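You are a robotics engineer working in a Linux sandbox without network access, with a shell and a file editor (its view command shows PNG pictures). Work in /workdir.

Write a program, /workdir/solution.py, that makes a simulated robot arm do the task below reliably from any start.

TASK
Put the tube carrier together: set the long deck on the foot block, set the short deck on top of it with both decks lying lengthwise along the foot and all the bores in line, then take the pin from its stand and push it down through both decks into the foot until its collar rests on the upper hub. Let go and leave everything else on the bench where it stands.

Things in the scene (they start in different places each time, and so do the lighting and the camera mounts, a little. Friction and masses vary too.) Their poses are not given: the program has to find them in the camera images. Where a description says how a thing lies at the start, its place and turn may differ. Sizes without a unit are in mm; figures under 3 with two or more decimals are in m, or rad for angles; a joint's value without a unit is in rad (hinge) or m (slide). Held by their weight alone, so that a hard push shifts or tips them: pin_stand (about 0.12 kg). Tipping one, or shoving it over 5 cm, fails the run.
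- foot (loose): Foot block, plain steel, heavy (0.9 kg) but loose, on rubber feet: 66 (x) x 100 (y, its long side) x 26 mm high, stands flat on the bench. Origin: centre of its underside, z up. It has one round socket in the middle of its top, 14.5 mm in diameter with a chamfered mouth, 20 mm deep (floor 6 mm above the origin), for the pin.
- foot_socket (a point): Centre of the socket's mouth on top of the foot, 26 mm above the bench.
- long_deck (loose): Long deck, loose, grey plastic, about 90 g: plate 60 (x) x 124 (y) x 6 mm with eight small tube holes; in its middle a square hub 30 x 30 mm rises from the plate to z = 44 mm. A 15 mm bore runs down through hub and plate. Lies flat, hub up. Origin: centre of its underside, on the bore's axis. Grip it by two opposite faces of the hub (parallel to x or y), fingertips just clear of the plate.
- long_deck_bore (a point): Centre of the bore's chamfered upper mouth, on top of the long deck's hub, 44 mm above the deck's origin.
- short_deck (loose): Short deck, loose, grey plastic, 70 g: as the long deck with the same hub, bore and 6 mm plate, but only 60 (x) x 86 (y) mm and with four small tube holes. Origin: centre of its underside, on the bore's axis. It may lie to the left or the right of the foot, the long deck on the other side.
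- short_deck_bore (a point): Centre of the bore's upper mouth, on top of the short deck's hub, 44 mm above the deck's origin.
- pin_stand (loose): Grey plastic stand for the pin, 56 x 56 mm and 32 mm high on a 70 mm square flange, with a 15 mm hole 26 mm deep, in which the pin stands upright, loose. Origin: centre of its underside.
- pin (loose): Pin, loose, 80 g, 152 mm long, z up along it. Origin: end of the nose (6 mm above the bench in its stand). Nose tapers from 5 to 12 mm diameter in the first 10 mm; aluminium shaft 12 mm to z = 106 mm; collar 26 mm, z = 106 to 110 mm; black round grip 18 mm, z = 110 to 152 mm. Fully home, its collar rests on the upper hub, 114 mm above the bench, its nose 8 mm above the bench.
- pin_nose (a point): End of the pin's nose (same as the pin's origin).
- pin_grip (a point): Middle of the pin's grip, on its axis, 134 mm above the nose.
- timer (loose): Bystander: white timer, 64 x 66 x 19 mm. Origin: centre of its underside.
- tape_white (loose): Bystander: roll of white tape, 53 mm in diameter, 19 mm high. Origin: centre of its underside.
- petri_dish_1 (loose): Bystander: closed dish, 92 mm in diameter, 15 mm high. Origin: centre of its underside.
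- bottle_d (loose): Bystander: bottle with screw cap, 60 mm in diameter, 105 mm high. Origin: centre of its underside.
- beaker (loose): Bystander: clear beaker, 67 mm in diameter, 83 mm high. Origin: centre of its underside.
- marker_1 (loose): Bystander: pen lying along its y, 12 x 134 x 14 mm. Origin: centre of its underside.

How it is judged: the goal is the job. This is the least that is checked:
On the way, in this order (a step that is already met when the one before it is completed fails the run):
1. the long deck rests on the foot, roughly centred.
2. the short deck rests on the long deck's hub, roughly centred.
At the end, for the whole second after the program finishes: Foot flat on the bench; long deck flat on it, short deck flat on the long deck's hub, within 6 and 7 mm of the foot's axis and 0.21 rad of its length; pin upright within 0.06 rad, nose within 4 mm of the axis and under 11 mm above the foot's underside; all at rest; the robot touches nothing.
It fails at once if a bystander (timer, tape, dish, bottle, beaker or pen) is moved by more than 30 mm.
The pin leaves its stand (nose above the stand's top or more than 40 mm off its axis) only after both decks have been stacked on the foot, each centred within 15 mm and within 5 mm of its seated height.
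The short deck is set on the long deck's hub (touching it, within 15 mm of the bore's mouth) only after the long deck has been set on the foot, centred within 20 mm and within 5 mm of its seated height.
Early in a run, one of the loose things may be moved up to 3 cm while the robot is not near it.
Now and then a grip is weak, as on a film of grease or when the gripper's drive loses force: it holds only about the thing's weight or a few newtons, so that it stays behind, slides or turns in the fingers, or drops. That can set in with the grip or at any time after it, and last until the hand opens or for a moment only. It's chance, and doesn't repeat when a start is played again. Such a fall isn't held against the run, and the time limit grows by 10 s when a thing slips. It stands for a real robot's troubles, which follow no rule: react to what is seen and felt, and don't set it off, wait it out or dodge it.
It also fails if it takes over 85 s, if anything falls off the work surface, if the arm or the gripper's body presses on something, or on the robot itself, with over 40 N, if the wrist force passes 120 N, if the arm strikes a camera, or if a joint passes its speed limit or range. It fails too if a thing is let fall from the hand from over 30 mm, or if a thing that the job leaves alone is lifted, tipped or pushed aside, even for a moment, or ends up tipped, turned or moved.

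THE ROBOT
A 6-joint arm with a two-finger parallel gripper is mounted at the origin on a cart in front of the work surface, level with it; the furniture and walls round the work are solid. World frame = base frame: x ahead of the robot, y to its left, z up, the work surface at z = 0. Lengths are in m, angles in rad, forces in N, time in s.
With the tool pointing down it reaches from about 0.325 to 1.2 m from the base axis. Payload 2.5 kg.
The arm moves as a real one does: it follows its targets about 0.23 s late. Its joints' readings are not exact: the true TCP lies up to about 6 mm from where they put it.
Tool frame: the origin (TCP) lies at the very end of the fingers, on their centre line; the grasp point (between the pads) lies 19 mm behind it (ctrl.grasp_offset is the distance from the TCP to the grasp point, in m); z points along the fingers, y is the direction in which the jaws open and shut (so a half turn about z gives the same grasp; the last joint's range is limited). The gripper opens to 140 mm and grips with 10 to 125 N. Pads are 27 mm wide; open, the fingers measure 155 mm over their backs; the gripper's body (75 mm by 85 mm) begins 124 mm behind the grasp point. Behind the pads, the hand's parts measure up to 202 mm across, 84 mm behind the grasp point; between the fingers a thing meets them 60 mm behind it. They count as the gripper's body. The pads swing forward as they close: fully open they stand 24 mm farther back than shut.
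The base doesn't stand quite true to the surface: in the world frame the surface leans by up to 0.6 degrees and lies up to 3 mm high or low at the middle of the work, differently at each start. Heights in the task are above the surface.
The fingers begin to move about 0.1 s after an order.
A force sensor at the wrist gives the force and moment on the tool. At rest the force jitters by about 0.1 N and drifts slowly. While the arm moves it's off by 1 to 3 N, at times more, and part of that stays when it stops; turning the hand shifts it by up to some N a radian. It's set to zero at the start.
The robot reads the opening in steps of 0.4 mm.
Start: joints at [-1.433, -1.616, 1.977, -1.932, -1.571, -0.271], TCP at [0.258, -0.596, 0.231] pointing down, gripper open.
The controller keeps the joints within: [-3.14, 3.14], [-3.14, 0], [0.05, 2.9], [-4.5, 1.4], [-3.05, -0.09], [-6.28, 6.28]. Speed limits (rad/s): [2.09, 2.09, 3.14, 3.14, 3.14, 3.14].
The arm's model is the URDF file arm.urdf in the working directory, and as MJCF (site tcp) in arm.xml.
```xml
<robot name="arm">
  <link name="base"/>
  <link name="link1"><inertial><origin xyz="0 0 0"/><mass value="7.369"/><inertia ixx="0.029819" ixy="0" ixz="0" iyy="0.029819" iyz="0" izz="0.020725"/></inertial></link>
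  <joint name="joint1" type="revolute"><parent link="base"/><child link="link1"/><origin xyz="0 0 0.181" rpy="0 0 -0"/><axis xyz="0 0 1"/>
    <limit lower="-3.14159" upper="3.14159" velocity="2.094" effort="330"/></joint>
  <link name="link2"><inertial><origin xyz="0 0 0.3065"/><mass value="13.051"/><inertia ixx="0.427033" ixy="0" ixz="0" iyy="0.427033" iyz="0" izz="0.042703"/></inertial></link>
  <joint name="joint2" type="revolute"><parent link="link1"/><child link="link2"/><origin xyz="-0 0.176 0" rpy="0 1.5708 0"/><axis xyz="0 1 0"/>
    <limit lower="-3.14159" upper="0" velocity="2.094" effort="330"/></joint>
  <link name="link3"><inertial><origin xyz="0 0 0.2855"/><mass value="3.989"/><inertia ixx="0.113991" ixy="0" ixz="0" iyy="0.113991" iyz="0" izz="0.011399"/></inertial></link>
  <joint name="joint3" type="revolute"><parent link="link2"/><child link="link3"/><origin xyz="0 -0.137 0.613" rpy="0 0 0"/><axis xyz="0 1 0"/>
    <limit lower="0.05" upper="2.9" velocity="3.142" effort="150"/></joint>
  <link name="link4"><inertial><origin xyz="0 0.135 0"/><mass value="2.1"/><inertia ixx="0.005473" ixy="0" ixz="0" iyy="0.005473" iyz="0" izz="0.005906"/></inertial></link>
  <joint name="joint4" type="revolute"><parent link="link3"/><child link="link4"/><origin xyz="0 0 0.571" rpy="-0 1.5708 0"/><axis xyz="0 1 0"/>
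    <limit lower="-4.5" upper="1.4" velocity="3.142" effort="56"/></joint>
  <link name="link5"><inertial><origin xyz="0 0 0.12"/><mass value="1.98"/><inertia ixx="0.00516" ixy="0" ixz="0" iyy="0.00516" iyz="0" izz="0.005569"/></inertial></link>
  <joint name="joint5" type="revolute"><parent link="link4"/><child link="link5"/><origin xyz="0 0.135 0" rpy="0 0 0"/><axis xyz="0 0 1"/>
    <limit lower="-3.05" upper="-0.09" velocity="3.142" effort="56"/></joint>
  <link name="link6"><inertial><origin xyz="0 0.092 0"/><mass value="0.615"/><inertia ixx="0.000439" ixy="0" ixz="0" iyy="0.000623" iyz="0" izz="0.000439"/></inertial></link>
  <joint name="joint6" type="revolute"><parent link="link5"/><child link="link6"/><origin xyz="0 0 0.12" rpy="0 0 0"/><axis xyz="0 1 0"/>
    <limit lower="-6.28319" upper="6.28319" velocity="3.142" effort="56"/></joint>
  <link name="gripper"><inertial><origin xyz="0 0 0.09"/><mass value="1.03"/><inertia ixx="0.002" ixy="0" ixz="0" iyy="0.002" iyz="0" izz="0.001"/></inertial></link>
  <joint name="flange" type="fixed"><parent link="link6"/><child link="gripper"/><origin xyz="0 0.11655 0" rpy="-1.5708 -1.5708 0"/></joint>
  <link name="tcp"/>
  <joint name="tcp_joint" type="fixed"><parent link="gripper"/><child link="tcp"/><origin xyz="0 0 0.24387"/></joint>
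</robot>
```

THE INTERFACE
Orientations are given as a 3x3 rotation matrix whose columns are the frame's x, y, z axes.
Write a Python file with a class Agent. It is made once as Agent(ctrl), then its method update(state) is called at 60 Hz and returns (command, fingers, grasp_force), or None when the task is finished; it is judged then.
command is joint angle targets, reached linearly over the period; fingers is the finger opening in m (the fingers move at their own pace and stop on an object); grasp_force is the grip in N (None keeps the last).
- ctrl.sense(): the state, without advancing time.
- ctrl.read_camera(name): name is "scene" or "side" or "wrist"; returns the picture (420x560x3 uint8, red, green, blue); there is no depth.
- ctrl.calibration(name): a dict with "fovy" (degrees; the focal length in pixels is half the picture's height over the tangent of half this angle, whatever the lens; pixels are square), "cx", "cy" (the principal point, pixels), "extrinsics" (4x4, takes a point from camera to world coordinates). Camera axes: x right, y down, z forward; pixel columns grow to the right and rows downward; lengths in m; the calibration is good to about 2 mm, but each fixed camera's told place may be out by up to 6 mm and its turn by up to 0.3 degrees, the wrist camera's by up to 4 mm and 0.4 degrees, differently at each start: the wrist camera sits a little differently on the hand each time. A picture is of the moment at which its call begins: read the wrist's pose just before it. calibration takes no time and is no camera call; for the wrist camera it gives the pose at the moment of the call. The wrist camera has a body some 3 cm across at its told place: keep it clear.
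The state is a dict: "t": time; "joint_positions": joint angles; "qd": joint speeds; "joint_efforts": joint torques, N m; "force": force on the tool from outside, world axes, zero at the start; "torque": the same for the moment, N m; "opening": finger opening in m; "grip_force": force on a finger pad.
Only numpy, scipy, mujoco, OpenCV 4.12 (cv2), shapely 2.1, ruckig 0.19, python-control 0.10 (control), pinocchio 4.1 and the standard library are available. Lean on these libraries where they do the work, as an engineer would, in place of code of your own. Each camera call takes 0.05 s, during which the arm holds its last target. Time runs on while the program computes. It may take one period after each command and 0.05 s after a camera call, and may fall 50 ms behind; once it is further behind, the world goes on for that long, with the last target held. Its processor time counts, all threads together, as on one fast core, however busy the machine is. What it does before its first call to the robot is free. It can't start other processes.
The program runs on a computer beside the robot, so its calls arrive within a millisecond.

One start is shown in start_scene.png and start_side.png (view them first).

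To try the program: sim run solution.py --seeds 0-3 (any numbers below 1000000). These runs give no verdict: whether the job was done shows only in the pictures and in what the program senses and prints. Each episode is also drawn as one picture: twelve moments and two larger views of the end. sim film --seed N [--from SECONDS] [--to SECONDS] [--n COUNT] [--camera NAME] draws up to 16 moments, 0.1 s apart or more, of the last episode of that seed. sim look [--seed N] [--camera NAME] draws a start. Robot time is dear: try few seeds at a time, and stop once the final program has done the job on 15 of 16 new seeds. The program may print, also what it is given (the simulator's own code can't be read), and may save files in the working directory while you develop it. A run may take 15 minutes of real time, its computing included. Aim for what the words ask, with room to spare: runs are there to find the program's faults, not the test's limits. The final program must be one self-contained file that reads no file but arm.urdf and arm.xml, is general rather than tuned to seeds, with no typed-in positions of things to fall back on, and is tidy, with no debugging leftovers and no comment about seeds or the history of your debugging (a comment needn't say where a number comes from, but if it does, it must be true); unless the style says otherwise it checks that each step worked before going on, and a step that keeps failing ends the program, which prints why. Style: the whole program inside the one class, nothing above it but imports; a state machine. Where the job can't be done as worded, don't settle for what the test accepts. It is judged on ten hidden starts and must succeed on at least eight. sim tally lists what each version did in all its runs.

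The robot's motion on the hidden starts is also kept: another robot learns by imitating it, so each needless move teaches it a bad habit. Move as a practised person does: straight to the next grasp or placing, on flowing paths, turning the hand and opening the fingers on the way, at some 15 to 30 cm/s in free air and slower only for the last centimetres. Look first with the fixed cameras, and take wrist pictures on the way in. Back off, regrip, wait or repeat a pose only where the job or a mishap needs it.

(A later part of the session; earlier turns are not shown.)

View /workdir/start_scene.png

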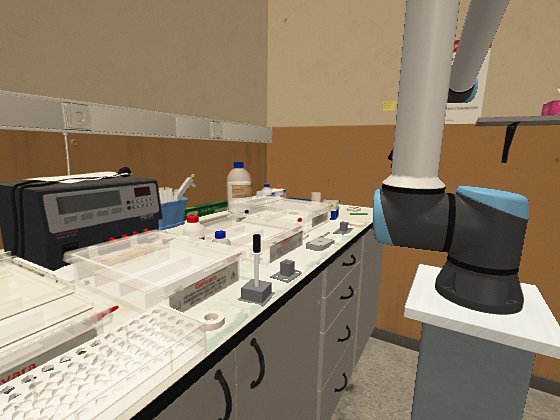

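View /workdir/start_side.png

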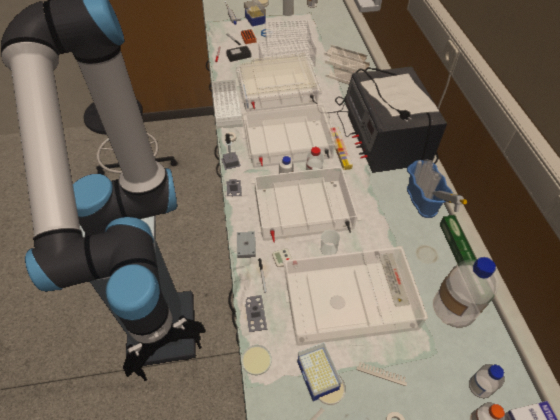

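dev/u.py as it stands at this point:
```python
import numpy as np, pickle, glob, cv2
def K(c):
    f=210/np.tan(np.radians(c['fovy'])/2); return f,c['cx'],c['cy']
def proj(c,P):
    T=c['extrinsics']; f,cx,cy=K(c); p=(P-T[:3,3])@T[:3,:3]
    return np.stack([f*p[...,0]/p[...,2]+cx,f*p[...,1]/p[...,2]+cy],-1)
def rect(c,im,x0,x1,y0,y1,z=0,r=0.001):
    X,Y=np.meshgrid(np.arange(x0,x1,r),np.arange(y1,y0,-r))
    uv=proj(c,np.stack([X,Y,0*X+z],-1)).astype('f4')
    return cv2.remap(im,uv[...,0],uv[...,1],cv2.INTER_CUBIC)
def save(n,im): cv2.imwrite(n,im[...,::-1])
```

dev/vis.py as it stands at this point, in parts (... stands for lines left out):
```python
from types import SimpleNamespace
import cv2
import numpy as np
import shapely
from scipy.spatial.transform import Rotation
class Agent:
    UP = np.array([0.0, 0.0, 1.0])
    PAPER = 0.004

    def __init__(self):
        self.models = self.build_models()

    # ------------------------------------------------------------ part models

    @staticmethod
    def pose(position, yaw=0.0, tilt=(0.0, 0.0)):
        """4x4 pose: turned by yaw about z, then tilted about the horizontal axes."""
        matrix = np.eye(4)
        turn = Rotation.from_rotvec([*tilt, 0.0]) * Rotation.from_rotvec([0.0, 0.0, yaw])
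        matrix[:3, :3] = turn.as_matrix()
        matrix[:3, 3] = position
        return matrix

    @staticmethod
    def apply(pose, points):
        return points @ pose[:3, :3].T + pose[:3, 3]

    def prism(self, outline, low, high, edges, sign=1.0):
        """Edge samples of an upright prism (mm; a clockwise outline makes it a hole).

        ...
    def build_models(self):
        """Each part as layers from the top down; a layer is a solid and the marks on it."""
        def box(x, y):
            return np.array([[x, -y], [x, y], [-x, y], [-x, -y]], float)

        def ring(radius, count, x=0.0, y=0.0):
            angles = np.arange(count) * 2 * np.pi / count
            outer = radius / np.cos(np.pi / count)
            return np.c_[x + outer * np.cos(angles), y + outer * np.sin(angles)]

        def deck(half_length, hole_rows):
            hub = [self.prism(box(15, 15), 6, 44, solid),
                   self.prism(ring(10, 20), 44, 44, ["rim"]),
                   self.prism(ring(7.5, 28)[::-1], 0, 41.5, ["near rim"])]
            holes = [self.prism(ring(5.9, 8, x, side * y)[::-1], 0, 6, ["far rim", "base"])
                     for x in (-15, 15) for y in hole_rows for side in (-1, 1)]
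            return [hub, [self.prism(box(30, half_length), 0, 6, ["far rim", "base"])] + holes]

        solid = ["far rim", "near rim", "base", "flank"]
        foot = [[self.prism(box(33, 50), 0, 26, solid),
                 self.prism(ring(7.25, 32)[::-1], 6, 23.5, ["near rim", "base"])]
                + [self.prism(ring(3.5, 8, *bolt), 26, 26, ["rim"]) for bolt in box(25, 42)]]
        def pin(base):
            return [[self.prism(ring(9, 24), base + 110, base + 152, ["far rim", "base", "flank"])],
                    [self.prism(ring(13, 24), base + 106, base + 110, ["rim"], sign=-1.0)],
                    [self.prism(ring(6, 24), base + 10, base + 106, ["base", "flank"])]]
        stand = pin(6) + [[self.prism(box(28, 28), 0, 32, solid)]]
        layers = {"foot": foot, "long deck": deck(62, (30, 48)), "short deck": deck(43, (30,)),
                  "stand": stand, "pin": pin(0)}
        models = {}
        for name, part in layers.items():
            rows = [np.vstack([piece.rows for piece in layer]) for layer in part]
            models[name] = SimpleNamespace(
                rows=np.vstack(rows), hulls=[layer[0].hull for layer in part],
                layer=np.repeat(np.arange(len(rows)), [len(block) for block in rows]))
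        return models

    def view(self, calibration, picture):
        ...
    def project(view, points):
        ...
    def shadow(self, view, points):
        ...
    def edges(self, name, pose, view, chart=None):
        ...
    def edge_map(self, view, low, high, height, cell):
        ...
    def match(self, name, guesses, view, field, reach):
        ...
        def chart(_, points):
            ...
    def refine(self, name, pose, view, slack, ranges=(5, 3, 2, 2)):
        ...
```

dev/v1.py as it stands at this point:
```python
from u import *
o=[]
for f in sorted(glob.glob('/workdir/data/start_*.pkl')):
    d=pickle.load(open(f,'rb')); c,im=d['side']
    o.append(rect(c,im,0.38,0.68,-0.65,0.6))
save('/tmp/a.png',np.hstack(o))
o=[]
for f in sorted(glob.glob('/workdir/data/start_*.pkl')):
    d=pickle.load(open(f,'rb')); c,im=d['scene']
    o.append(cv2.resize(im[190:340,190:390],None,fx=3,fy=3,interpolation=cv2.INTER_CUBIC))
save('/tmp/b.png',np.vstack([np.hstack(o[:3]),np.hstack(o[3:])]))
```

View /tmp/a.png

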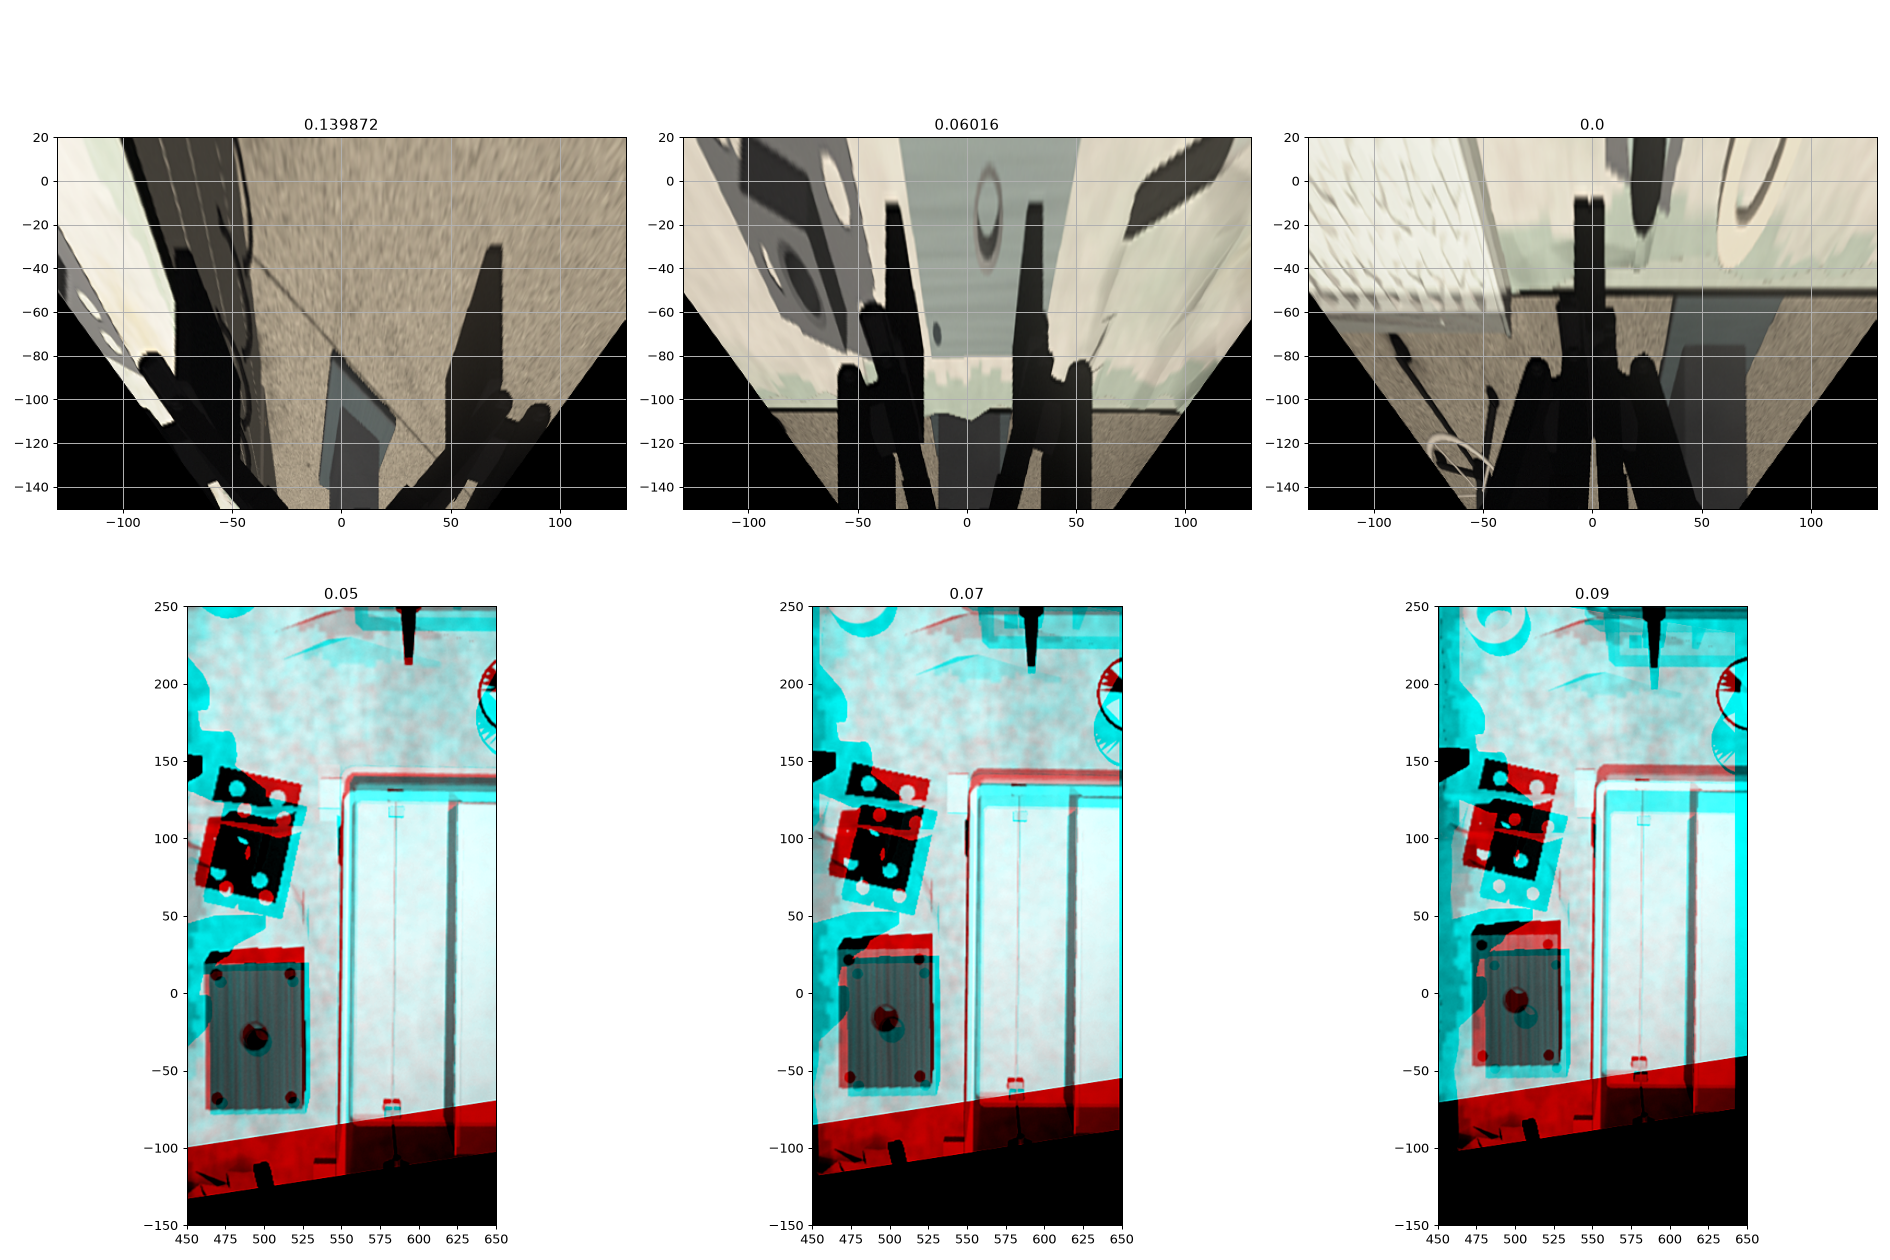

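```bash
cd /workdir; cat > dev/mk1.py <<'EOF'
vis=open('/workdir/dev/vis.py').read()
a=vis.index("    @staticmethod\n    def pose("); 
head='''import itertools
from types import SimpleNamespace

import cv2
import mujoco
import numpy as np
import ruckig
import shapely
from scipy.spatial.transform import Rotation


class Agent:
    """Puts the tube carrier together: long deck on the foot, short deck on it, pin through both.

    A state machine takes each part through

        reach -> grip -> carry -> seat -> release

    after one survey with the side camera, and goes to recover when a part is lost. A state is a
    generator that yields once per control period and returns the next state. Parts are located by
    fitting their edges to the pictures; the held part and its support are measured by the same
    wrist camera, so that the errors of its mount and of the joint readings cancel.
    """

    PERIOD = 1 / 60
    UP = np.array([0.0, 0.0, 1.0])
    DOWN = np.diag([1.0, -1.0, -1.0, 1.0])  # the tool's frame for a hand that points down
    SURVEY_X, SURVEY_Y = (0.41, 0.63), (-0.6, 0.6)  # the free strip along the bench's front
    PAPER = 0.004  # the bench paper hides about this much of whatever stands on it
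    SPEED = np.array([0.27, 1.2])  # limits for shifting and for turning the hand
    ACCELERATION = np.array([0.7, 3.5])
    JERK = np.array([5.0, 25.0])
    CLEARANCE = 0.018
    OPEN = 0.052
    LOOK_INTERVAL = 0.3
    TRIES = 4

    # Seat: height of the part's origin over its support's. Hold: height of the fingertips on it.
    STEPS = [
        SimpleNamespace(part="long deck", support="foot", seat=0.026, hold=0.014, width=0.030, force=30),
        SimpleNamespace(part="short deck", support="long deck", seat=0.044, hold=0.014, width=0.030, force=30),
        SimpleNamespace(part="pin", support="short deck", seat=-0.062, hold=0.118, width=0.018, force=30)]
    HEIGHT = {"foot": 0.026, "long deck": 0.044, "short deck": 0.044, "stand": 0.032, "pin": 0.152}

    def __init__(self, ctrl):
        cv2.setNumThreads(1)
        self.ctrl = ctrl
        self.arm = mujoco.MjModel.from_xml_path("arm.xml")
        self.arm_data = mujoco.MjData(self.arm)
        self.models = self.build_models()
        self.planner = ruckig.Ruckig(6)
        self.motion = ruckig.InputParameter(6)
        self.motion.synchronization = ruckig.Synchronization.No
        self.trajectory = ruckig.Trajectory(6)
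        self.parts = {}  # name -> estimate in the world
        self.held = None  # estimate of the gripped part in the tool's frame
        self.camera_offset = np.zeros(3)  # error of the wrist camera's told place, tool frame
        self.stage, self.tries = 0, 0
        self.fingers, self.grip_force = self.OPEN, self.STEPS[0].force
        self.joints = None
        self.last_look = 0.0
        self.state = self.survey()

    def update(self, sensed):
        self.feel(sensed)
        while self.state is not None:
            try:
                next(self.state)
                return self.advance(), self.fingers, self.grip_force
            except StopIteration as transition:
                self.state = transition.value
        return None

    @property
    def step(self):
        return self.STEPS[self.stage]

    # ------------------------------------------------------------------ states

    def survey(self):
        """Find the foot, both decks and the pin's stand with the side camera."""
        for _ in range(self.TRIES):
            found = self.find_layout(self.look("side"))
            if found:
                self.parts = {name: self.estimate(pose) for name, pose in found.items()}
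                self.parts["pin"] = self.estimate(found["stand"] @ self.pose([0, 0, 0.006]))
                self.clock = self.ctrl.sense()["t"]
                return self.reach()
            yield
        return self.give_up("the side camera does not show all the parts")

    def reach(self):
        """Bring the open hand round the part, taking wrist pictures on the way in."""
        name, start = self.step.part, self.now
        self.fingers = self.OPEN

        def aim():
            return self.grasp_pose(self.parts[name].pose)

        def watch():
            gap = aim()[:3, 3] - self.tool[:3, 3]
            if self.look_due() and np.hypot(*gap[:2]) < 0.2 and gap[2] < -0.015:
                self.locate(name, self.look())

        cruise = max(self.position[2], self.skyline(aim()) + self.CLEARANCE + 0.01)
        enter = self.HEIGHT[name] - self.step.hold + 0.008
        if not (yield from self.travel(aim, watch, cruise, enter, lambda: self.parts[name].time > start)):
            return self.retry(f"could not reach the {name}")
        return self.grip()

    def grip(self):
        """Close the fingers and check that they have stopped on the part."""
        step, deadline = self.step, self.now + 1.0
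        self.fingers, self.grip_force = 0.0, step.force
        while self.now < deadline and self.sensed["grip_force"] < 0.6 * step.force:
            yield
        if abs(self.sensed["opening"] - step.width) > 0.003:
            return self.retry(f"the fingers did not close on the {step.part}")
        pose = np.linalg.inv(self.tool) @ self.parts[step.part].pose
        self.held = self.estimate(pose)
        return self.carry()

    def carry(self):
        """Take the part to just above its support, watching both."""
        step, start = self.step, self.now
        top = self.HEIGHT[step.support] - step.seat

        def aim():
            return self.placing_pose(top + (0.006 if step.part == "pin" else 0.003))

        def watch():
            if self.look_due():
                view = self.look()
                self.track_held(view)
                if np.hypot(*(aim()[:2, 3] - self.tool[:2, 3])) < 0.2:
                    self.locate(step.support, view)

        lift = 0.032 if step.part == "pin" else 0.008
        cruise = self.skyline(aim()) + self.CLEARANCE + step.hold
        if not (yield from self.travel(aim, watch, cruise, 0.002, lambda: self.parts[step.support].time > start,
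                                       lift)):
            return self.retry(f"could not carry the {step.part} to the {step.support}")
        return self.seat()

    def seat(self):
        """Lower the part until its support bears it; the pin gives way to sideways forces."""
        step = self.step
        home = self.coordinates(self.placing_pose(0.0))
        target = home.copy()
        target[2] -= 0.006
        while self.holding():
            left = self.tool[2, 3] - home[2]
            if self.load[2] > (5.0 if left > 0.004 else 2.5):
                self.halt()
                if left > 0.004:
                    return self.retry(f"the {step.part} jammed {left * 1000:.0f} mm above its seat")
                return self.release()
            if left < -0.005:
                return self.release()
            if step.part == "pin":
                push = np.linalg.norm(self.load[:2])
                target[:2] += self.load[:2] * max(0.0, 1 - 2.0 / (push + 1e-9)) * 0.001 * self.PERIOD
            self.steer(target, np.clip(5.0 * (self.position[2] - home[2] - 0.002), 0.008, 0.08))
            yield
        return self.retry(f"the {step.part} slipped out of the fingers")

    def release(self):
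        """Let go, rise clear of the part and check by camera that it lies where it should."""
        step = self.step
        self.parts[step.part] = self.estimate(self.tool @ self.held.pose)
        yield from self.let_go()
        target = self.position
        target[2] += self.HEIGHT[step.part] - step.hold + self.CLEARANCE + 0.01
        self.steer(target)
        while self.position[2] < target[2] - 0.022:
            yield
        self.locate(step.part, self.look())
        if not self.in_place():
            return self.retry(f"the {step.part} does not sit right on the {step.support}")
        if self.stage == len(self.STEPS) - 1:
            return self.finish()
        self.stage, self.tries = self.stage + 1, 0
        return self.reach()

    def finish(self):
        """Wait for the arm to come to rest."""
        while abs(self.tool[2, 3] - self.motion.target_position[2]) > 0.001:
            yield
        print("The tube carrier is assembled.")

    def recover(self):
        """Look for a lost part from above, then reach for it again."""
        self.halt()
        yield from self.let_go()
        target = self.position
        target[2] += 0.05
        self.steer(target)
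        while self.tool[2, 3] < target[2] - 0.005:
            yield
        self.locate(self.step.part, self.look())
        return self.reach()

    def retry(self, reason):
        self.tries += 1
        if self.tries >= self.TRIES:
            return self.give_up(reason)
        print(f"{self.now:.1f} s: {reason}; trying again.")
        return self.recover()

    def give_up(self, reason):
        print(f"{self.now:.1f} s: giving up: {reason}.")

    # ------------------------------------------------------------ task geometry

    def grasp_pose(self, part):
        """Tool pose on the part's axis, with the jaws as nearly along the bench as it allows."""
        yaw = self.coordinates(part @ self.DOWN)[5]
        turn = -yaw if self.step.part == "pin" else -np.round(yaw / (np.pi / 2)) * np.pi / 2
        return part @ self.pose([0, 0, self.step.hold], turn) @ self.DOWN

    def placing_pose(self, height):
        """Tool pose that holds the part upright on its support's axis, this far above its seat."""
        step = self.step
        support = self.parts[step.support].pose
        inverse = np.linalg.inv(self.held.pose)
        own = self.coordinates(inverse)[5]
        if step.part == "pin":
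            yaw = self.coordinates(self.tool)[5] * 0 - own
        else:
            yaw = self.coordinates(support @ self.DOWN)[5]
            yaw -= np.round((yaw + own) / np.pi) * np.pi
        return self.pose(support[:3, 3] + (step.seat + height) * self.UP, yaw) @ inverse

    def in_place(self):
        step = self.step
        part = self.parts[step.part]
        offset = np.linalg.inv(self.parts[step.support].pose) @ part.pose
        return (part.time > self.now - 0.5 and np.hypot(*offset[:2, 3]) < 0.0035
                and abs(offset[2, 3] - step.seat) < 0.006 and offset[2, 2] > np.cos(0.06)
                and (step.part == "pin" or abs(offset[0, 1]) < 0.1))

    def skyline(self, goal):
        """Height of the tallest part along the way to the goal, apart from the one held."""
        way = shapely.LineString([self.position[:2], goal[:2, 3]])
        return max([0.02] + [part.pose[2, 3] + self.HEIGHT[name] for name, part in self.parts.items()
                             if not (self.held and name == self.step.part)
                             and way.distance(shapely.Point(part.pose[:2, 3])) < 0.08])

    # ------------------------------------------------------------------ motion

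    def feel(self, sensed):
        """Take in the sensors; load is the wrist force less its slowly changing offset."""
        self.sensed, self.now = sensed, sensed["t"]
        self.tool = self.forward(sensed["joint_positions"])
        if self.joints is None:
            self.joints, self.clock = np.array(sensed["joint_positions"]), self.now
            self.force, self.force_offset = np.zeros(3), np.zeros(3)
            self.motion.current_position = self.coordinates(self.tool)
            self.pace(self.position)
            self.steer(self.position)
        self.force += 0.5 * (sensed["force"] - self.force)
        self.load = self.force - self.force_offset
        if np.linalg.norm(self.load) < 4.0:
            self.force_offset += 0.02 * self.load

    def forward(self, joints):
        self.arm_data.qpos[:] = joints
        mujoco.mj_kinematics(self.arm, self.arm_data)
        tool = np.eye(4)
        tool[:3, :3] = self.arm_data.site("tcp").xmat.reshape(3, 3)
        tool[:3, 3] = self.arm_data.site("tcp").xpos
        return tool

    def coordinates(self, tool):
        """Tool pose as x, y, z, tilt about x and y, and yaw."""
        axes = (tool @ self.DOWN)[:3, :3]
        hinge = np.cross(self.UP, axes[:, 2])
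        tilt = hinge * np.arctan2(np.linalg.norm(hinge), axes[2, 2]) / (np.linalg.norm(hinge) + 1e-12)
        level = Rotation.from_rotvec(-tilt).apply(axes[:, 0])
        return np.r_[tool[:3, 3], tilt[:2], np.arctan2(level[1], level[0])]

    @property
    def position(self):
        """The commanded coordinates."""
        return np.array(self.motion.current_position)

    def pace(self, target):
        """Share out the limits so that the sideways and turning motions run together."""
        way = np.abs(target - self.position)
        way[2] = 0.0
        reach = np.array([np.linalg.norm(way[:2]), np.linalg.norm(way[3:])])
        share = way / np.repeat(self.SPEED, 3) / (np.max(reach / self.SPEED) + 1e-6)
        if target[0] < self.position[0]:
            share[[0, 5]] *= 1.8  # draw back from the trays early
        self.share = np.clip(share, 0.25, 1.0)
        self.share[2] = 1.0

    def steer(self, target, vertical_speed=0.22):
        speed = self.share * np.repeat(self.SPEED, 3)
        speed[2] = vertical_speed
        self.motion.target_position = target
        self.motion.max_velocity = speed
        self.motion.max_acceleration = self.share * np.repeat(self.ACCELERATION, 3)
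        self.motion.max_jerk = self.share * np.repeat(self.JERK, 3)

    def halt(self):
        """Stop at once where the arm is, without running out its lag."""
        self.motion.current_position = self.coordinates(self.tool)
        self.motion.current_velocity = self.motion.current_acceleration = np.zeros(6)
        self.steer(self.position)

    def advance(self):
        """Next joint targets; time lost to a camera call is made up over the next periods."""
        due = self.ctrl.sense()["t"] + self.PERIOD
        self.clock = max(self.clock, due - 5 * self.PERIOD)
        span = min(due - self.clock, 2 * self.PERIOD)
        self.clock += span
        motion = self.motion
        self.planner.calculate(motion, self.trajectory)
        motion.current_position, motion.current_velocity, motion.current_acceleration = (
            self.trajectory.at_time(span))
        position = self.position
        goal = self.pose(position[:3], position[5], position[3:5]) @ self.DOWN
        jacobian = np.zeros((6, 6))
        for _ in range(3):
            tool = self.forward(self.joints)
            mujoco.mj_comPos(self.arm, self.arm_data)
            mujoco.mj_jacSite(self.arm, self.arm_data, jacobian[:3], jacobian[3:], self.arm.site("tcp").id)
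            turn = Rotation.from_matrix(goal[:3, :3] @ tool[:3, :3].T).as_rotvec()
            self.joints = self.joints + np.linalg.solve(jacobian, np.r_[goal[:3, 3] - tool[:3, 3], turn])
        return self.joints

    def travel(self, aim, watch, cruise, enter, confirmed, lift=0.0):
        """Arc to the tool pose aim(): rise by lift, cross at cruise height, come down on it.

        The last stretch, of height enter, is vertical and waits for confirmed(). Returns
        whether the hand arrived, without a collision and without losing its part.
        """
        start, deadline = self.position, None
        self.pace(self.coordinates(aim()))
        while self.holding() and np.linalg.norm(self.load) < 15.0:
            watch()
            target, here = self.coordinates(aim()), self.position
            floor = target[2]
            gap = np.linalg.norm(target[:2] - here[:2]) + 0.03 * np.linalg.norm(target[3:] - here[3:])
            if gap > 0.003 or not confirmed():
                glide = floor + enter + 0.3 * np.sqrt(gap) + (0.0 if confirmed() else 0.02)
                target[2] = min(max(cruise, floor + enter), glide)
            elif here[2] - floor < 0.0005:
                miss = np.abs(self.tool[:3, 3] - target[:3])
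                if np.hypot(*miss[:2]) < 0.0012 and (self.held or miss[2] < 0.005):
                    return True
            if gap <= 0.003:
                deadline = deadline or self.now + 2.5
                if self.now > deadline:
                    return False
            lift = lift if here[2] < min(max(start[2] + lift, cruise - 0.03 - 0.8 * max(gap - 0.11, 0)),
                                         target[2] - 0.002) else 0.0
            self.steer(np.r_[start[:2], target[2], start[3:]] if lift else target)
            yield
        return False

    def holding(self):
        return self.held is None or self.sensed["opening"] > self.step.width - 0.004

    def let_go(self):
        self.held, self.fingers = None, self.OPEN
        deadline = self.now + 1.0
        while self.sensed["opening"] < self.step.width + 0.004 and self.now < deadline:
            yield

    # -------------------------------------------------------------- perception

    def look_due(self):
        return self.now - self.last_look > self.LOOK_INTERVAL

    def look(self, camera="wrist"):
        """Take a picture; for the wrist camera, with the patches that the fingers hide."""
        sensed = self.ctrl.sense()
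        calibration = self.ctrl.calibration(camera)
        view = self.view(calibration, self.ctrl.read_camera(camera))
        view.tool, self.last_look = self.forward(sensed["joint_positions"]), sensed["t"]
        if camera == "wrist":
            view.eye = view.eye - view.tool[:3, :3] @ self.camera_offset
            outline = [(-3, 5), (11, 5), (24, -50), (36, -75), (44, -150), (-12, -150), (-12, -80)]
            for side in (-1, 1):
                finger = [(0.0135, side * (sensed["opening"] / 2 + y / 1000), z / 1000) for y, z in outline]
                view.hidden.append(self.shadow(view, self.apply(view.tool, np.array(finger))))
        return view

    @staticmethod
    def estimate(pose, covariance=None, time=-1.0):
        return SimpleNamespace(pose=pose, covariance=covariance, time=time)

    def fuse(self, old, pose, covariance):
        """Kalman update of a position; a part that has moved starts afresh."""
        covariance = covariance[:3, :3]
        if old.covariance is not None:
            known = old.covariance + 0.0003 ** 2 * np.eye(3)
            change = pose[:3, 3] - old.pose[:3, 3]
            spread = np.linalg.inv(known + covariance)
            if change @ spread @ change < 20:
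                pose[:3, 3] = old.pose[:3, 3] + known @ spread @ change
                covariance = known @ spread @ covariance
        return self.estimate(pose, covariance, self.last_look)

    def find_layout(self, view):
        """Poses of the foot, the decks and the stand that together explain the picture best."""
        (near, far), (right, left) = self.SURVEY_X, self.SURVEY_Y
        field = self.edge_map(view, (near - 0.13, right - 0.15), (far + 0.15, left + 0.25), 0.02, 0.003)
        tiles = [((near + far) / 2, y, 0.0) for y in np.arange(right + 0.1, left, 0.2)]
        options = {}
        for name in ("foot", "long deck", "short deck", "stand"):
            yaws = np.radians(np.arange(-45, 45, 15) if name == "stand" else np.arange(-90, 90, 15))
            rough = [self.match(name, [self.pose(tile, yaw) for yaw in yaws], view, field,
                                np.array([(far - near) / 2, 0.1])) for tile in tiles]
            rough.sort(key=lambda option: -option[0])
            options[name] = [self.match(name, self.turned(pose, 10, 5), view, field, 0.009)
                             for _, pose in rough[:4]]
        layouts = [layout for layout in itertools.product(*options.values())
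                   if min(score for score, _ in layout) > 0.2
                   and all(np.linalg.norm(a[1][:2, 3] - b[1][:2, 3]) > 0.06
                           for a, b in itertools.combinations(layout, 2))]
        if not layouts:
            return None
        best = max(layouts, key=lambda layout: sum(score for score, _ in layout))
        return {name: pose for name, (_, pose) in zip(options, best)}

    def turned(self, pose, widest, spacing):
        return [pose @ self.pose([0, 0, 0], yaw) for yaw in np.radians(np.arange(-widest, widest + 1, spacing))]

    def locate(self, name, view):
        """Update a resting part's pose from a wrist picture."""
        if name == "pin":
            return self.locate_pin(view)
        old = self.parts[name]
        centre = old.pose[:3, 3]
        field = self.edge_map(view, centre[:2] - 0.13, centre[:2] + 0.13, centre[2] + 0.02, 0.002)
        score, pose = self.match(name, self.turned(old.pose, 15, 5), view, field, 0.044)
        pose, share, covariance = self.refine(name, pose, view, [0.01, 0.01, 0.008, 0.003, 0.003, 0.1])
        if share > 0.55 and score > 0.2:
            self.parts[name] = self.fuse(old, pose, covariance)

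    def locate_pin(self, view):
        """The pin stands loose in its hole and may lean any way about the hole's mouth."""
        old = self.parts["pin"]
        if np.linalg.norm(old.pose[:2, 3] - self.parts["short deck"].pose[:2, 3]) < 0.02:
            nose = self.parts["short deck"].pose @ self.pose([0, 0, self.STEPS[-1].seat])
        else:
            self.locate("stand", view)
            if self.parts["stand"].time != self.last_look:
                return
            nose = self.parts["stand"].pose @ self.pose([0, 0, 0.006])
        nose = nose[:3, 3]
        field = self.edge_map(view, nose[:2] - 0.08, nose[:2] + 0.08, nose[2] + 0.12, 0.001)
        score, pose = self.match("pin head", [self.pose(nose)], view, field, 0.028)
        lean = (pose[:2, 3] - nose[:2]) / 0.12
        pose = self.pose(nose, 0.0, (-lean[1], lean[0]))
        pose, share, covariance = self.refine("pin", pose, view, [0.001, 0.001, 0.002, 0.05, 0.05, 0.001])
        if share > 0.5 and score > 0.2:
            self.parts["pin"] = self.estimate(pose, covariance[:3, :3], self.last_look)

    def track_held(self, view):
        """Update the held part's pose in the hand, and mark the patch that it hides."""
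        name = self.step.part
        slack = [0.003, 0.003, 0.003, 0.02, 0.02, 0.001] if name == "pin" else [0.004, 0.004, 0.004, 0.01, 0.01, 0.03]
        pose, share, covariance = self.refine(name, view.tool @ self.held.pose, view, slack, (8, 5, 3, 2, 2))
        if share > 0.45:
            axes = view.tool[:3, :3]
            self.held = self.fuse(self.held, np.linalg.inv(view.tool) @ pose, axes.T @ covariance[:3, :3] @ axes)
        for hull in self.models[name].hulls:
            view.hidden.append(self.shadow(view, self.apply(view.tool @ self.held.pose, hull)).buffer(4))

'''
body=vis[a:]
body=body.replace('''        def pin(base):
            return [[self.prism(ring(9, 24), base + 110, base + 152, ["far rim", "base", "flank"])],
                    [self.prism(ring(13, 24), base + 106, base + 110, ["rim"], sign=-1.0)],
                    [self.prism(ring(6, 24), base + 10, base + 106, ["base", "flank"])]]
        stand = pin(6) + [[self.prism(box(28, 28), 0, 32, solid)]]
''','''        head = [[self.prism(ring(9, 32), 110, 152, ["far rim", "base", "flank"])],
                [self.prism(ring(13, 24), 106, 110, ["rim"], sign=-1.0)]]
        pin = head + [[self.prism(ring(6, 24), 10, 106, ["base", "flank"])]]
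        stand = [[self.prism(box(28, 28), 0, 32, solid)]]
''').replace('"stand": stand, "pin": pin(0)}','"stand": stand, "pin head": head, "pin": pin}')
open('/workdir/solution.py','w').write(head+body)
EOF
python dev/mk1.py
cat > dev/wrap.py <<'E'


_Base = Agent
import pickle, time as _time
class Agent(_Base):
    def __init__(s, ctrl):
        super().__init__(ctrl); s.log=[]; s.pics=[]; s.ev=[]; s.nm=None; s.last=0
    def view(s, c, im):
        v=super().view(c,im); s.pics.append(dict(t=s.now,c=c,im=im,st=s.sensed,tool=s.tool,fits=[],stage=s.stage,held=s.held,parts=dict(s.parts))); s.pics[-1]['hidden']=v.hidden; v.rec=s.pics[-1]; v.rec['view']=v; return v
    def refine(s, name, pose, view, *a, **k):
        r=super().refine(name,pose,view,*a,**k); view.rec['fits'].append((name,pose.copy(),r[0].copy(),r[1],r[2])); return r
    def dump(s):
        pics=[]
        for p in s.pics:
            p=dict(p); v=p.pop('view'); p['eye']=v.eye; p['axes']=v.axes; pics.append(p)
        pickle.dump((s.log,pics),open('/workdir/data/run_%s.pkl'%s.tag,'wb'))
    def hook(s, r): return r
    def update(s, st):
        r=s.hook(super().update(st))
        if not hasattr(s,'tag'):
            s.tag='%d'%(abs(s.pics[0]['c']['extrinsics'][0,3])*1e7%1e5); print('tag',s.tag)
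        nm=s.state.__name__ if s.state else None
        if nm!=s.nm: s.ev.append('%s@%.1f'%(nm,st['t'])); s.nm=nm
        s.log.append(dict(st=st,cmd=s.position,tool=s.coordinates(s.tool),load=s.load.copy(),state=nm,stage=s.stage,fingers=s.fingers))
        if r is None: print(' '.join(s.ev)); s.dump()
        elif st['t']>80 and not s.last: s.last=1; s.dump()
        return r
E
cat > dev/run.sh <<'E'
#!/bin/bash
cd /workdir; cat solution.py dev/wrap.py $2 > dev/logged.py; sim run dev/logged.py --seeds $1
E
chmod +x dev/run.sh
cat > dev/t4.py <<'E'
from u import *
import sys,time; sys.path.insert(0,'/workdir'); import solution
A=solution.Agent(None)
for f in sorted(glob.glob('/workdir/data/start_*.pkl')):
    d=pickle.load(open(f,'rb')); t=time.process_time(); r=A.find_layout(A.view(*d['side'])); print('%.2f'%(time.process_time()-t),{n:np.round(p[:2,3],3).tolist() for n,p in r.items()})
E
OMP_NUM_THREADS=1 python dev/t4.py
```

```text
0.51 {'foot': [0.49, -0.043], 'long deck': [0.535, -0.431], 'short deck': [0.484, 0.088], 'stand': [0.487, 0.384]}
0.32 {'foot': [0.478, -0.136], 'long deck': [0.502, -0.405], 'short deck': [0.475, 0.052], 'stand': [0.49, 0.437]}
0.28 {'foot': [0.478, -0.076], 'long deck': [0.493, -0.339], 'short deck': [0.493, 0.127], 'stand': [0.481, 0.395]}
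0.28 {'foot': [0.463, -0.031], 'long deck': [0.502, 0.142], 'short deck': [0.481, -0.387], 'stand': [0.49, 0.449]}
0.30 {'foot': [0.481, -0.091], 'long deck': [0.526, -0.378], 'short deck': [0.46, 0.213], 'stand': [0.478, 0.437]}
0.31 {'foot': [0.466, 0.025], 'long deck': [0.493, 0.172], 'short deck': [0.487, -0.351], 'stand': [0.484, 0.401]}
```

```bash
cd /workdir; cat > dev/show.py <<'E'
from u import *
import sys; sys.path.insert(0,'/workdir'); import solution
from types import SimpleNamespace
from scipy.spatial.transform import Rotation as Ro
import matplotlib; matplotlib.use('Agg'); import matplotlib.pyplot as plt
A=solution.Agent(None)
log,pics=pickle.load(open('/workdir/data/run_%s.pkl'%sys.argv[1],'rb'))
t0,t1=(float(sys.argv[2]),float(sys.argv[3])) if len(sys.argv)>2 else (0,99)
log=[l for l in log if t0<=l['st']['t']<=t1]
t=np.array([l['st']['t'] for l in log]); c=np.array([l['cmd'] for l in log]); p=np.array([l['tool'] for l in log])
f,a=plt.subplots(6,1,figsize=(18,15))
a[0].plot(p[:,1],p[:,2],'.-',ms=2); a[0].plot(p[:,1],p[:,0]-.4); a[0].set_aspect('equal')
a[1].plot(t,c[:,2],t,p[:,2]); a[2].plot(t[1:],np.diff(p[:,:3],axis=0)/np.diff(t)[:,None]); a[2].plot(t[1:],np.linalg.norm(np.diff(p[:,:3],axis=0),axis=1)/np.diff(t),'k')
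a[3].plot(t,[l['load'] for l in log]); a[4].plot(t,[l['st']['opening']*1e3 for l in log],t,[l['st']['grip_force'] for l in log]); a[4].set_ylim(0,60); a[5].plot(t,p[:,3:]); a[5].set_ylim(-.5,.5)
for x in a: x.grid()
for i in range(1,len(log)):
    if log[i]['state']!=log[i-1]['state']: a[1].axvline(t[i],c='k',lw=.5); a[1].text(t[i],0,str(log[i]['state']),rotation=90)
plt.tight_layout(); plt.savefig('/tmp/b.png',dpi=90)
o=[]
for q in pics[1:]:
    if not t0<=q['t']<=t1: continue
    v=A.view(q['c'],q['im']); v.eye=q['eye']; v.axes=q['axes']; v.hidden=q['hidden'][:2]
    im=cv2.resize(q['im'][120:340,130:430],None,fx=1.5,fy=1.5,interpolation=cv2.INTER_CUBIC)
    s='%.1f '%q['t']
    for n,p0,p1,sh,cov in q['fits']:
        _,px,_=A.edges(n,p1,v)
        for u in px:
            u=np.round((u-[130,120]+.5)*1.5-.5).astype(int)
            if 0<=u[0]<450 and 0<=u[1]<330: im[u[1],u[0]]=(255,0,0)
        held=q['held'] is not None and n==A.STEPS[q['stage']].part
        P=np.linalg.inv(v.__dict__.get('tool',q['tool']))@p1 if held else p1
        if held: P=A.DOWN@P
        s+='| %s%s %.2f %s %s '%('H:'*held,n,sh,np.round(P[:3,3]*1e3,1),np.round(np.degrees(A.coordinates(P@A.DOWN)[3:]),1))
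    print(s); cv2.putText(im,'%.1f'%q['t'],(5,20),0,.7,(0,0,255),2); o.append(im)
if len(o)>20: o=[o[i] for i in np.linspace(0,len(o)-1,20).astype(int)]
while len(o)%4: o.append(o[0]*0)
save('/tmp/a.png',np.vstack([np.hstack(o[i:i+4]) for i in range(0,len(o),4)]))
E
dev/run.sh 0-1
```

```text
seed 0: ran (13.41 s, 0.07 s of it while the program computed)
  peaks (forces smoothed over 0.04 s; joint_speed as a share of its limit): {'wrist_N': 41.54, 'joint_speed': 0.31}
  printed:
    tag 70006
    5.1 s: could not carry the long deck to the foot; trying again.
    7.4 s: could not carry the long deck to the foot; trying again.
    9.8 s: could not carry the long deck to the foot; trying again.
    12.1 s: giving up: could not carry the long deck to the foot.
    reach@0.0 grip@4.8 carry@5.0 recover@5.1 reach@6.0 grip@7.2 carry@7.4 recover@7.4 reach@8.4 grip@9.5 carry@9.7 recover@9.8 reach@10.7 grip@11.8 carry@12.0 None@12.1
seed 1: ran (11.25 s, 0.18 s of it while the program computed)
  peaks (forces smoothed over 0.04 s; joint_speed as a share of its limit): {'wrist_N': 21.83, 'joint_speed': 0.21}
  printed:
    tag 55342
    2.9 s: could not carry the long deck to the foot; trying again.
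    5.2 s: could not carry the long deck to the foot; trying again.
    7.5 s: could not carry the long deck to the foot; trying again.
    9.9 s: giving up: could not carry the long deck to the foot.
    reach@0.0 grip@2.5 carry@2.8 recover@2.9 reach@3.8 grip@4.9 carry@5.1 recover@5.2 reach@6.1 grip@7.2 carry@7.5 recover@7.5 reach@8.5 grip@9.6 carry@9.8 None@9.9
seed 0 drawn, picture: /workdir/pics/film_10_0.png
seed 1 drawn, picture: /workdir/pics/film_10_1.png
2 run
```

```bash
cd /workdir; python dev/show.py 70006 0 8
```

View /tmp/b.png

```text
2.8 | long deck 0.85 [506.1 132.5   9.3] [ 0.1 -0.   2.1] 
3.1 | long deck 0.90 [506.6 132.6   9.4] [ 0.1 -0.   2.1] 
3.4 | long deck 0.84 [516.6 145.8   8.9] [ 0.2 -0.   2.1] 
3.7 | long deck 0.76 [517.  145.6   8.6] [ 0.3 -0.1  2.3] 
4.0 | long deck 0.70 [516.9 145.6   8.1] [ 0.3 -0.1  2. ] 
4.3 | long deck 0.71 [516.8 145.6   8. ] [ 0.3 -0.1  2.3] 
4.6 | long deck 0.68 [517.2 145.3   8.5] [ 0.4 -0.1  2. ] 
5.0 | H:long deck 0.76 [  0.3  -1.8 -15.3] [ 0.1 -0.1  0.5] | foot 0.73 [469.8 -38.5   6.1] [ 0.   0.  -8.9] 
6.0 | long deck 0.71 [517.5 143.9   8.3] [ 0.4 -0.1  2.3] 
6.3 | long deck 0.71 [517.4 143.9   8. ] [ 0.5 -0.1  2.4] 
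6.7 | long deck 0.71 [517.6 143.9   8.2] [ 0.5 -0.2  2.3] 
7.0 | long deck 0.73 [517.5 143.7   7.7] [ 0.5 -0.2  2.5] 
7.4 | H:long deck 0.75 [  0.2  -1.8 -15.2] [ 0.1 -0.   0.4] | foot 0.75 [470.  -38.2   6.6] [ 0. -0. -9.]
```

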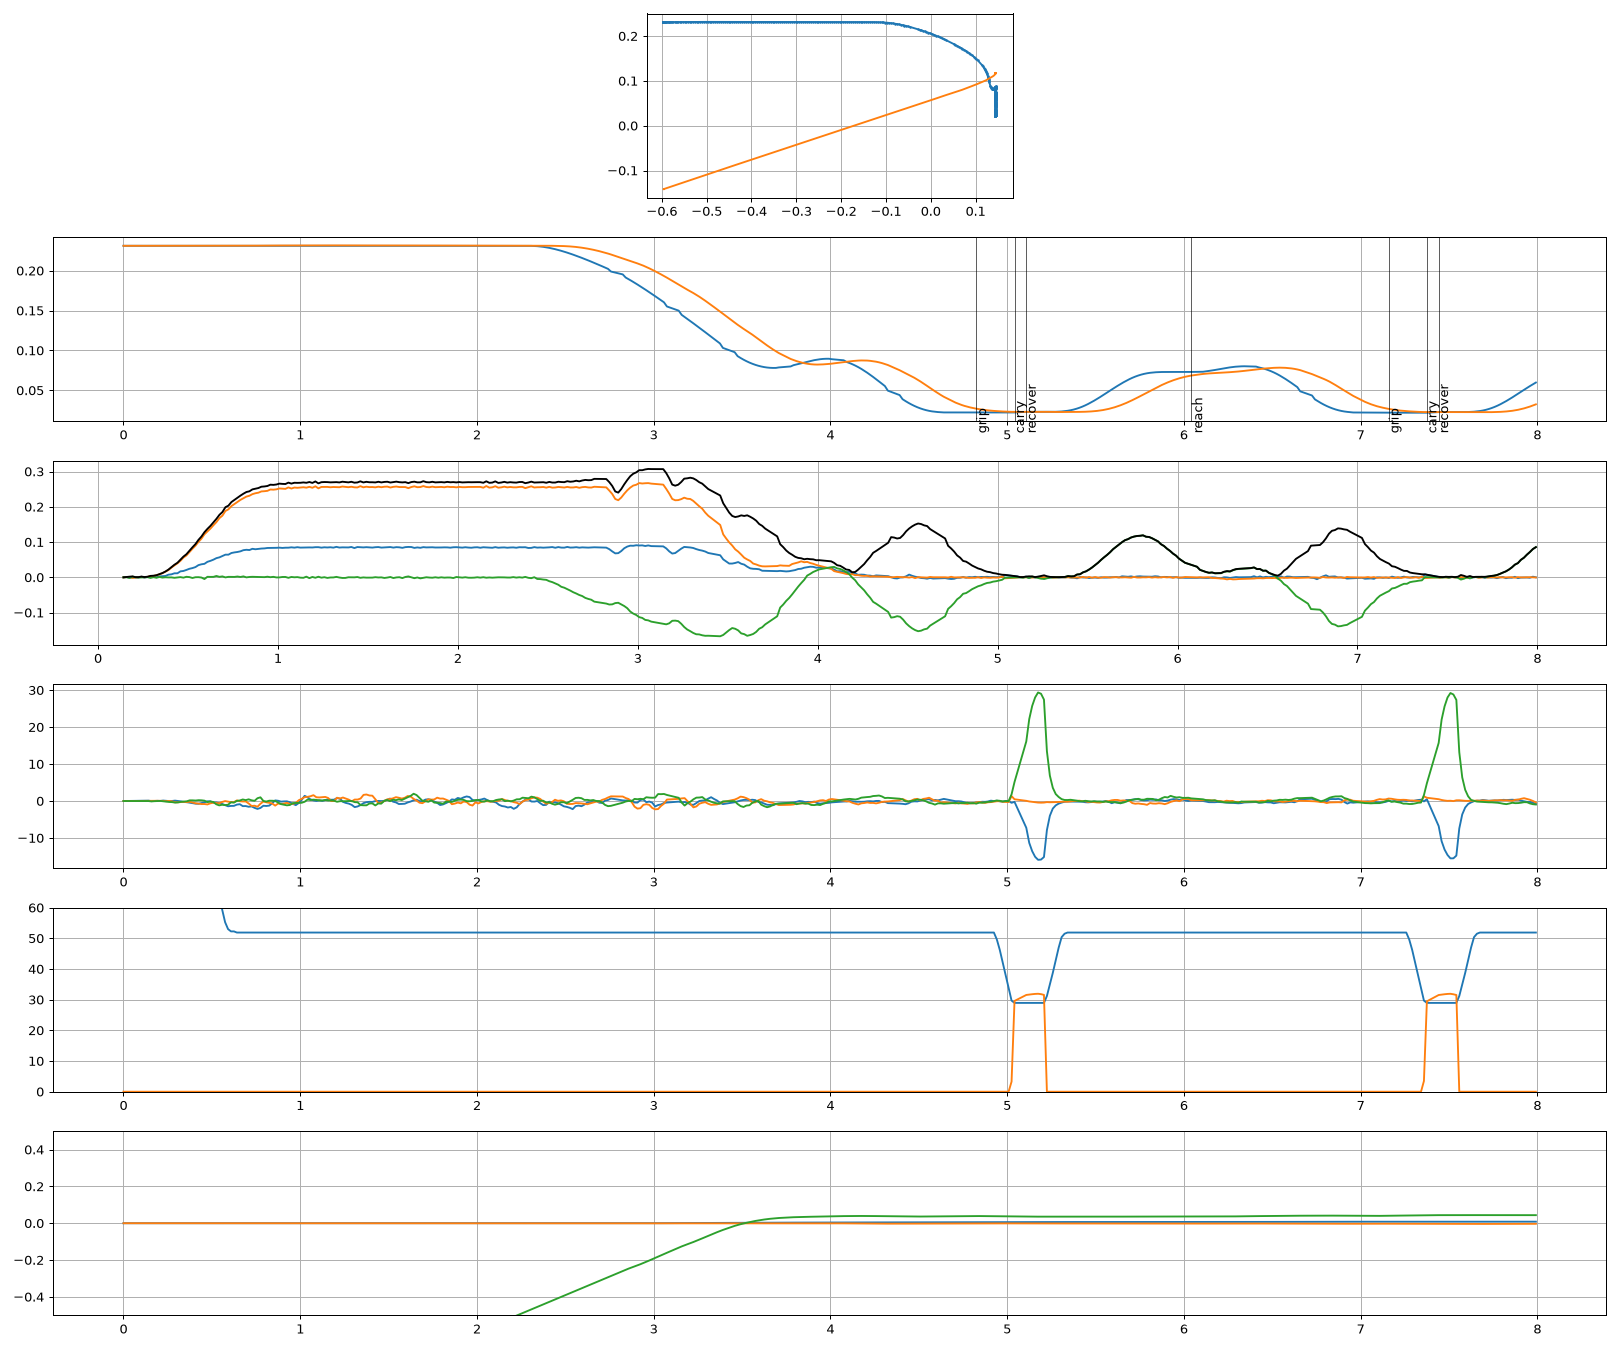

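```bash
cd /workdir; python - <<'E'
s=open('solution.py').read()
def rep(a,b):
    global s
    assert s.count(a)==1,(a,s.count(a)); s=s.replace(a,b)
rep('''        start, deadline = self.position, None
''','''        start, deadline, ceiling = self.position, None, cruise
''')
rep('''        while self.holding() and np.linalg.norm(self.load) < 15.0:
''','''        while self.holding() and np.linalg.norm(self.load) < (40.0 if lift else 15.0):
''')
rep('''                glide = floor + enter + 0.3 * np.sqrt(gap) + (0.0 if confirmed() else 0.02)
                target[2] = min(max(cruise, floor + enter), glide)
''','''                ceiling = min(ceiling, floor + enter + 0.3 * np.sqrt(gap) + (0.0 if confirmed() else 0.02))
                target[2] = max(ceiling, floor + enter)
''')
rep("miss[2] < 0.005","miss[2] < 0.0015")
rep("0.008, 0.08))","0.006, 0.08))")
s=s.replace("force=30","force=25")
open('solution.py','w').write(s)
E
dev/run.sh 0-1
```

```text
seed 0: ran (26.22 s, 0.23 s of it while the program computed)
  peaks (forces smoothed over 0.04 s; joint_speed as a share of its limit): {'wrist_N': 14.56, 'joint_speed': 0.31}
  printed:
    tag 70006
    The tube carrier is assembled.
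    reach@0.0 grip@4.9 carry@5.1 seat@6.8 release@7.4 reach@7.9 grip@10.5 carry@10.8 seat@13.1 release@13.9 reach@14.5 grip@17.6 carry@17.8 seat@20.8 release@23.7 finish@24.2 None@24.8
seed 1: ran (43.33 s, 0.17 s of it while the program computed)
  peaks (forces smoothed over 0.04 s; joint_speed as a share of its limit): {'wrist_N': 20.17, 'joint_speed': 0.33}
  printed:
    tag 55342
    21.4 s: the pin does not sit right on the short deck; trying again.
    27.9 s: the pin does not sit right on the short deck; trying again.
    34.3 s: the pin does not sit right on the short deck; trying again.
    41.9 s: giving up: the pin does not sit right on the short deck.
    reach@0.0 grip@2.6 carry@2.9 seat@5.3 release@6.1 reach@6.6 grip@8.5 carry@8.7 seat@10.5 release@11.2 reach@11.7 grip@14.8 carry@15.0 seat@17.9 release@20.8 recover@21.4 reach@22.2 grip@23.5 carry@23.7 seat@24.0 release@27.3 recover@27.9 reach@28.7 grip@30.0 carry@30.3 seat@30.6 release@33.8 recover@34.3 reach@35.1 grip@36.5 carry@36.7 seat@38.3 release@41.3 None@41.9
seed 0 drawn, picture: /workdir/pics/film_12_0.png
seed 1 drawn, picture: /workdir/pics/film_12_1.png
2 run
```

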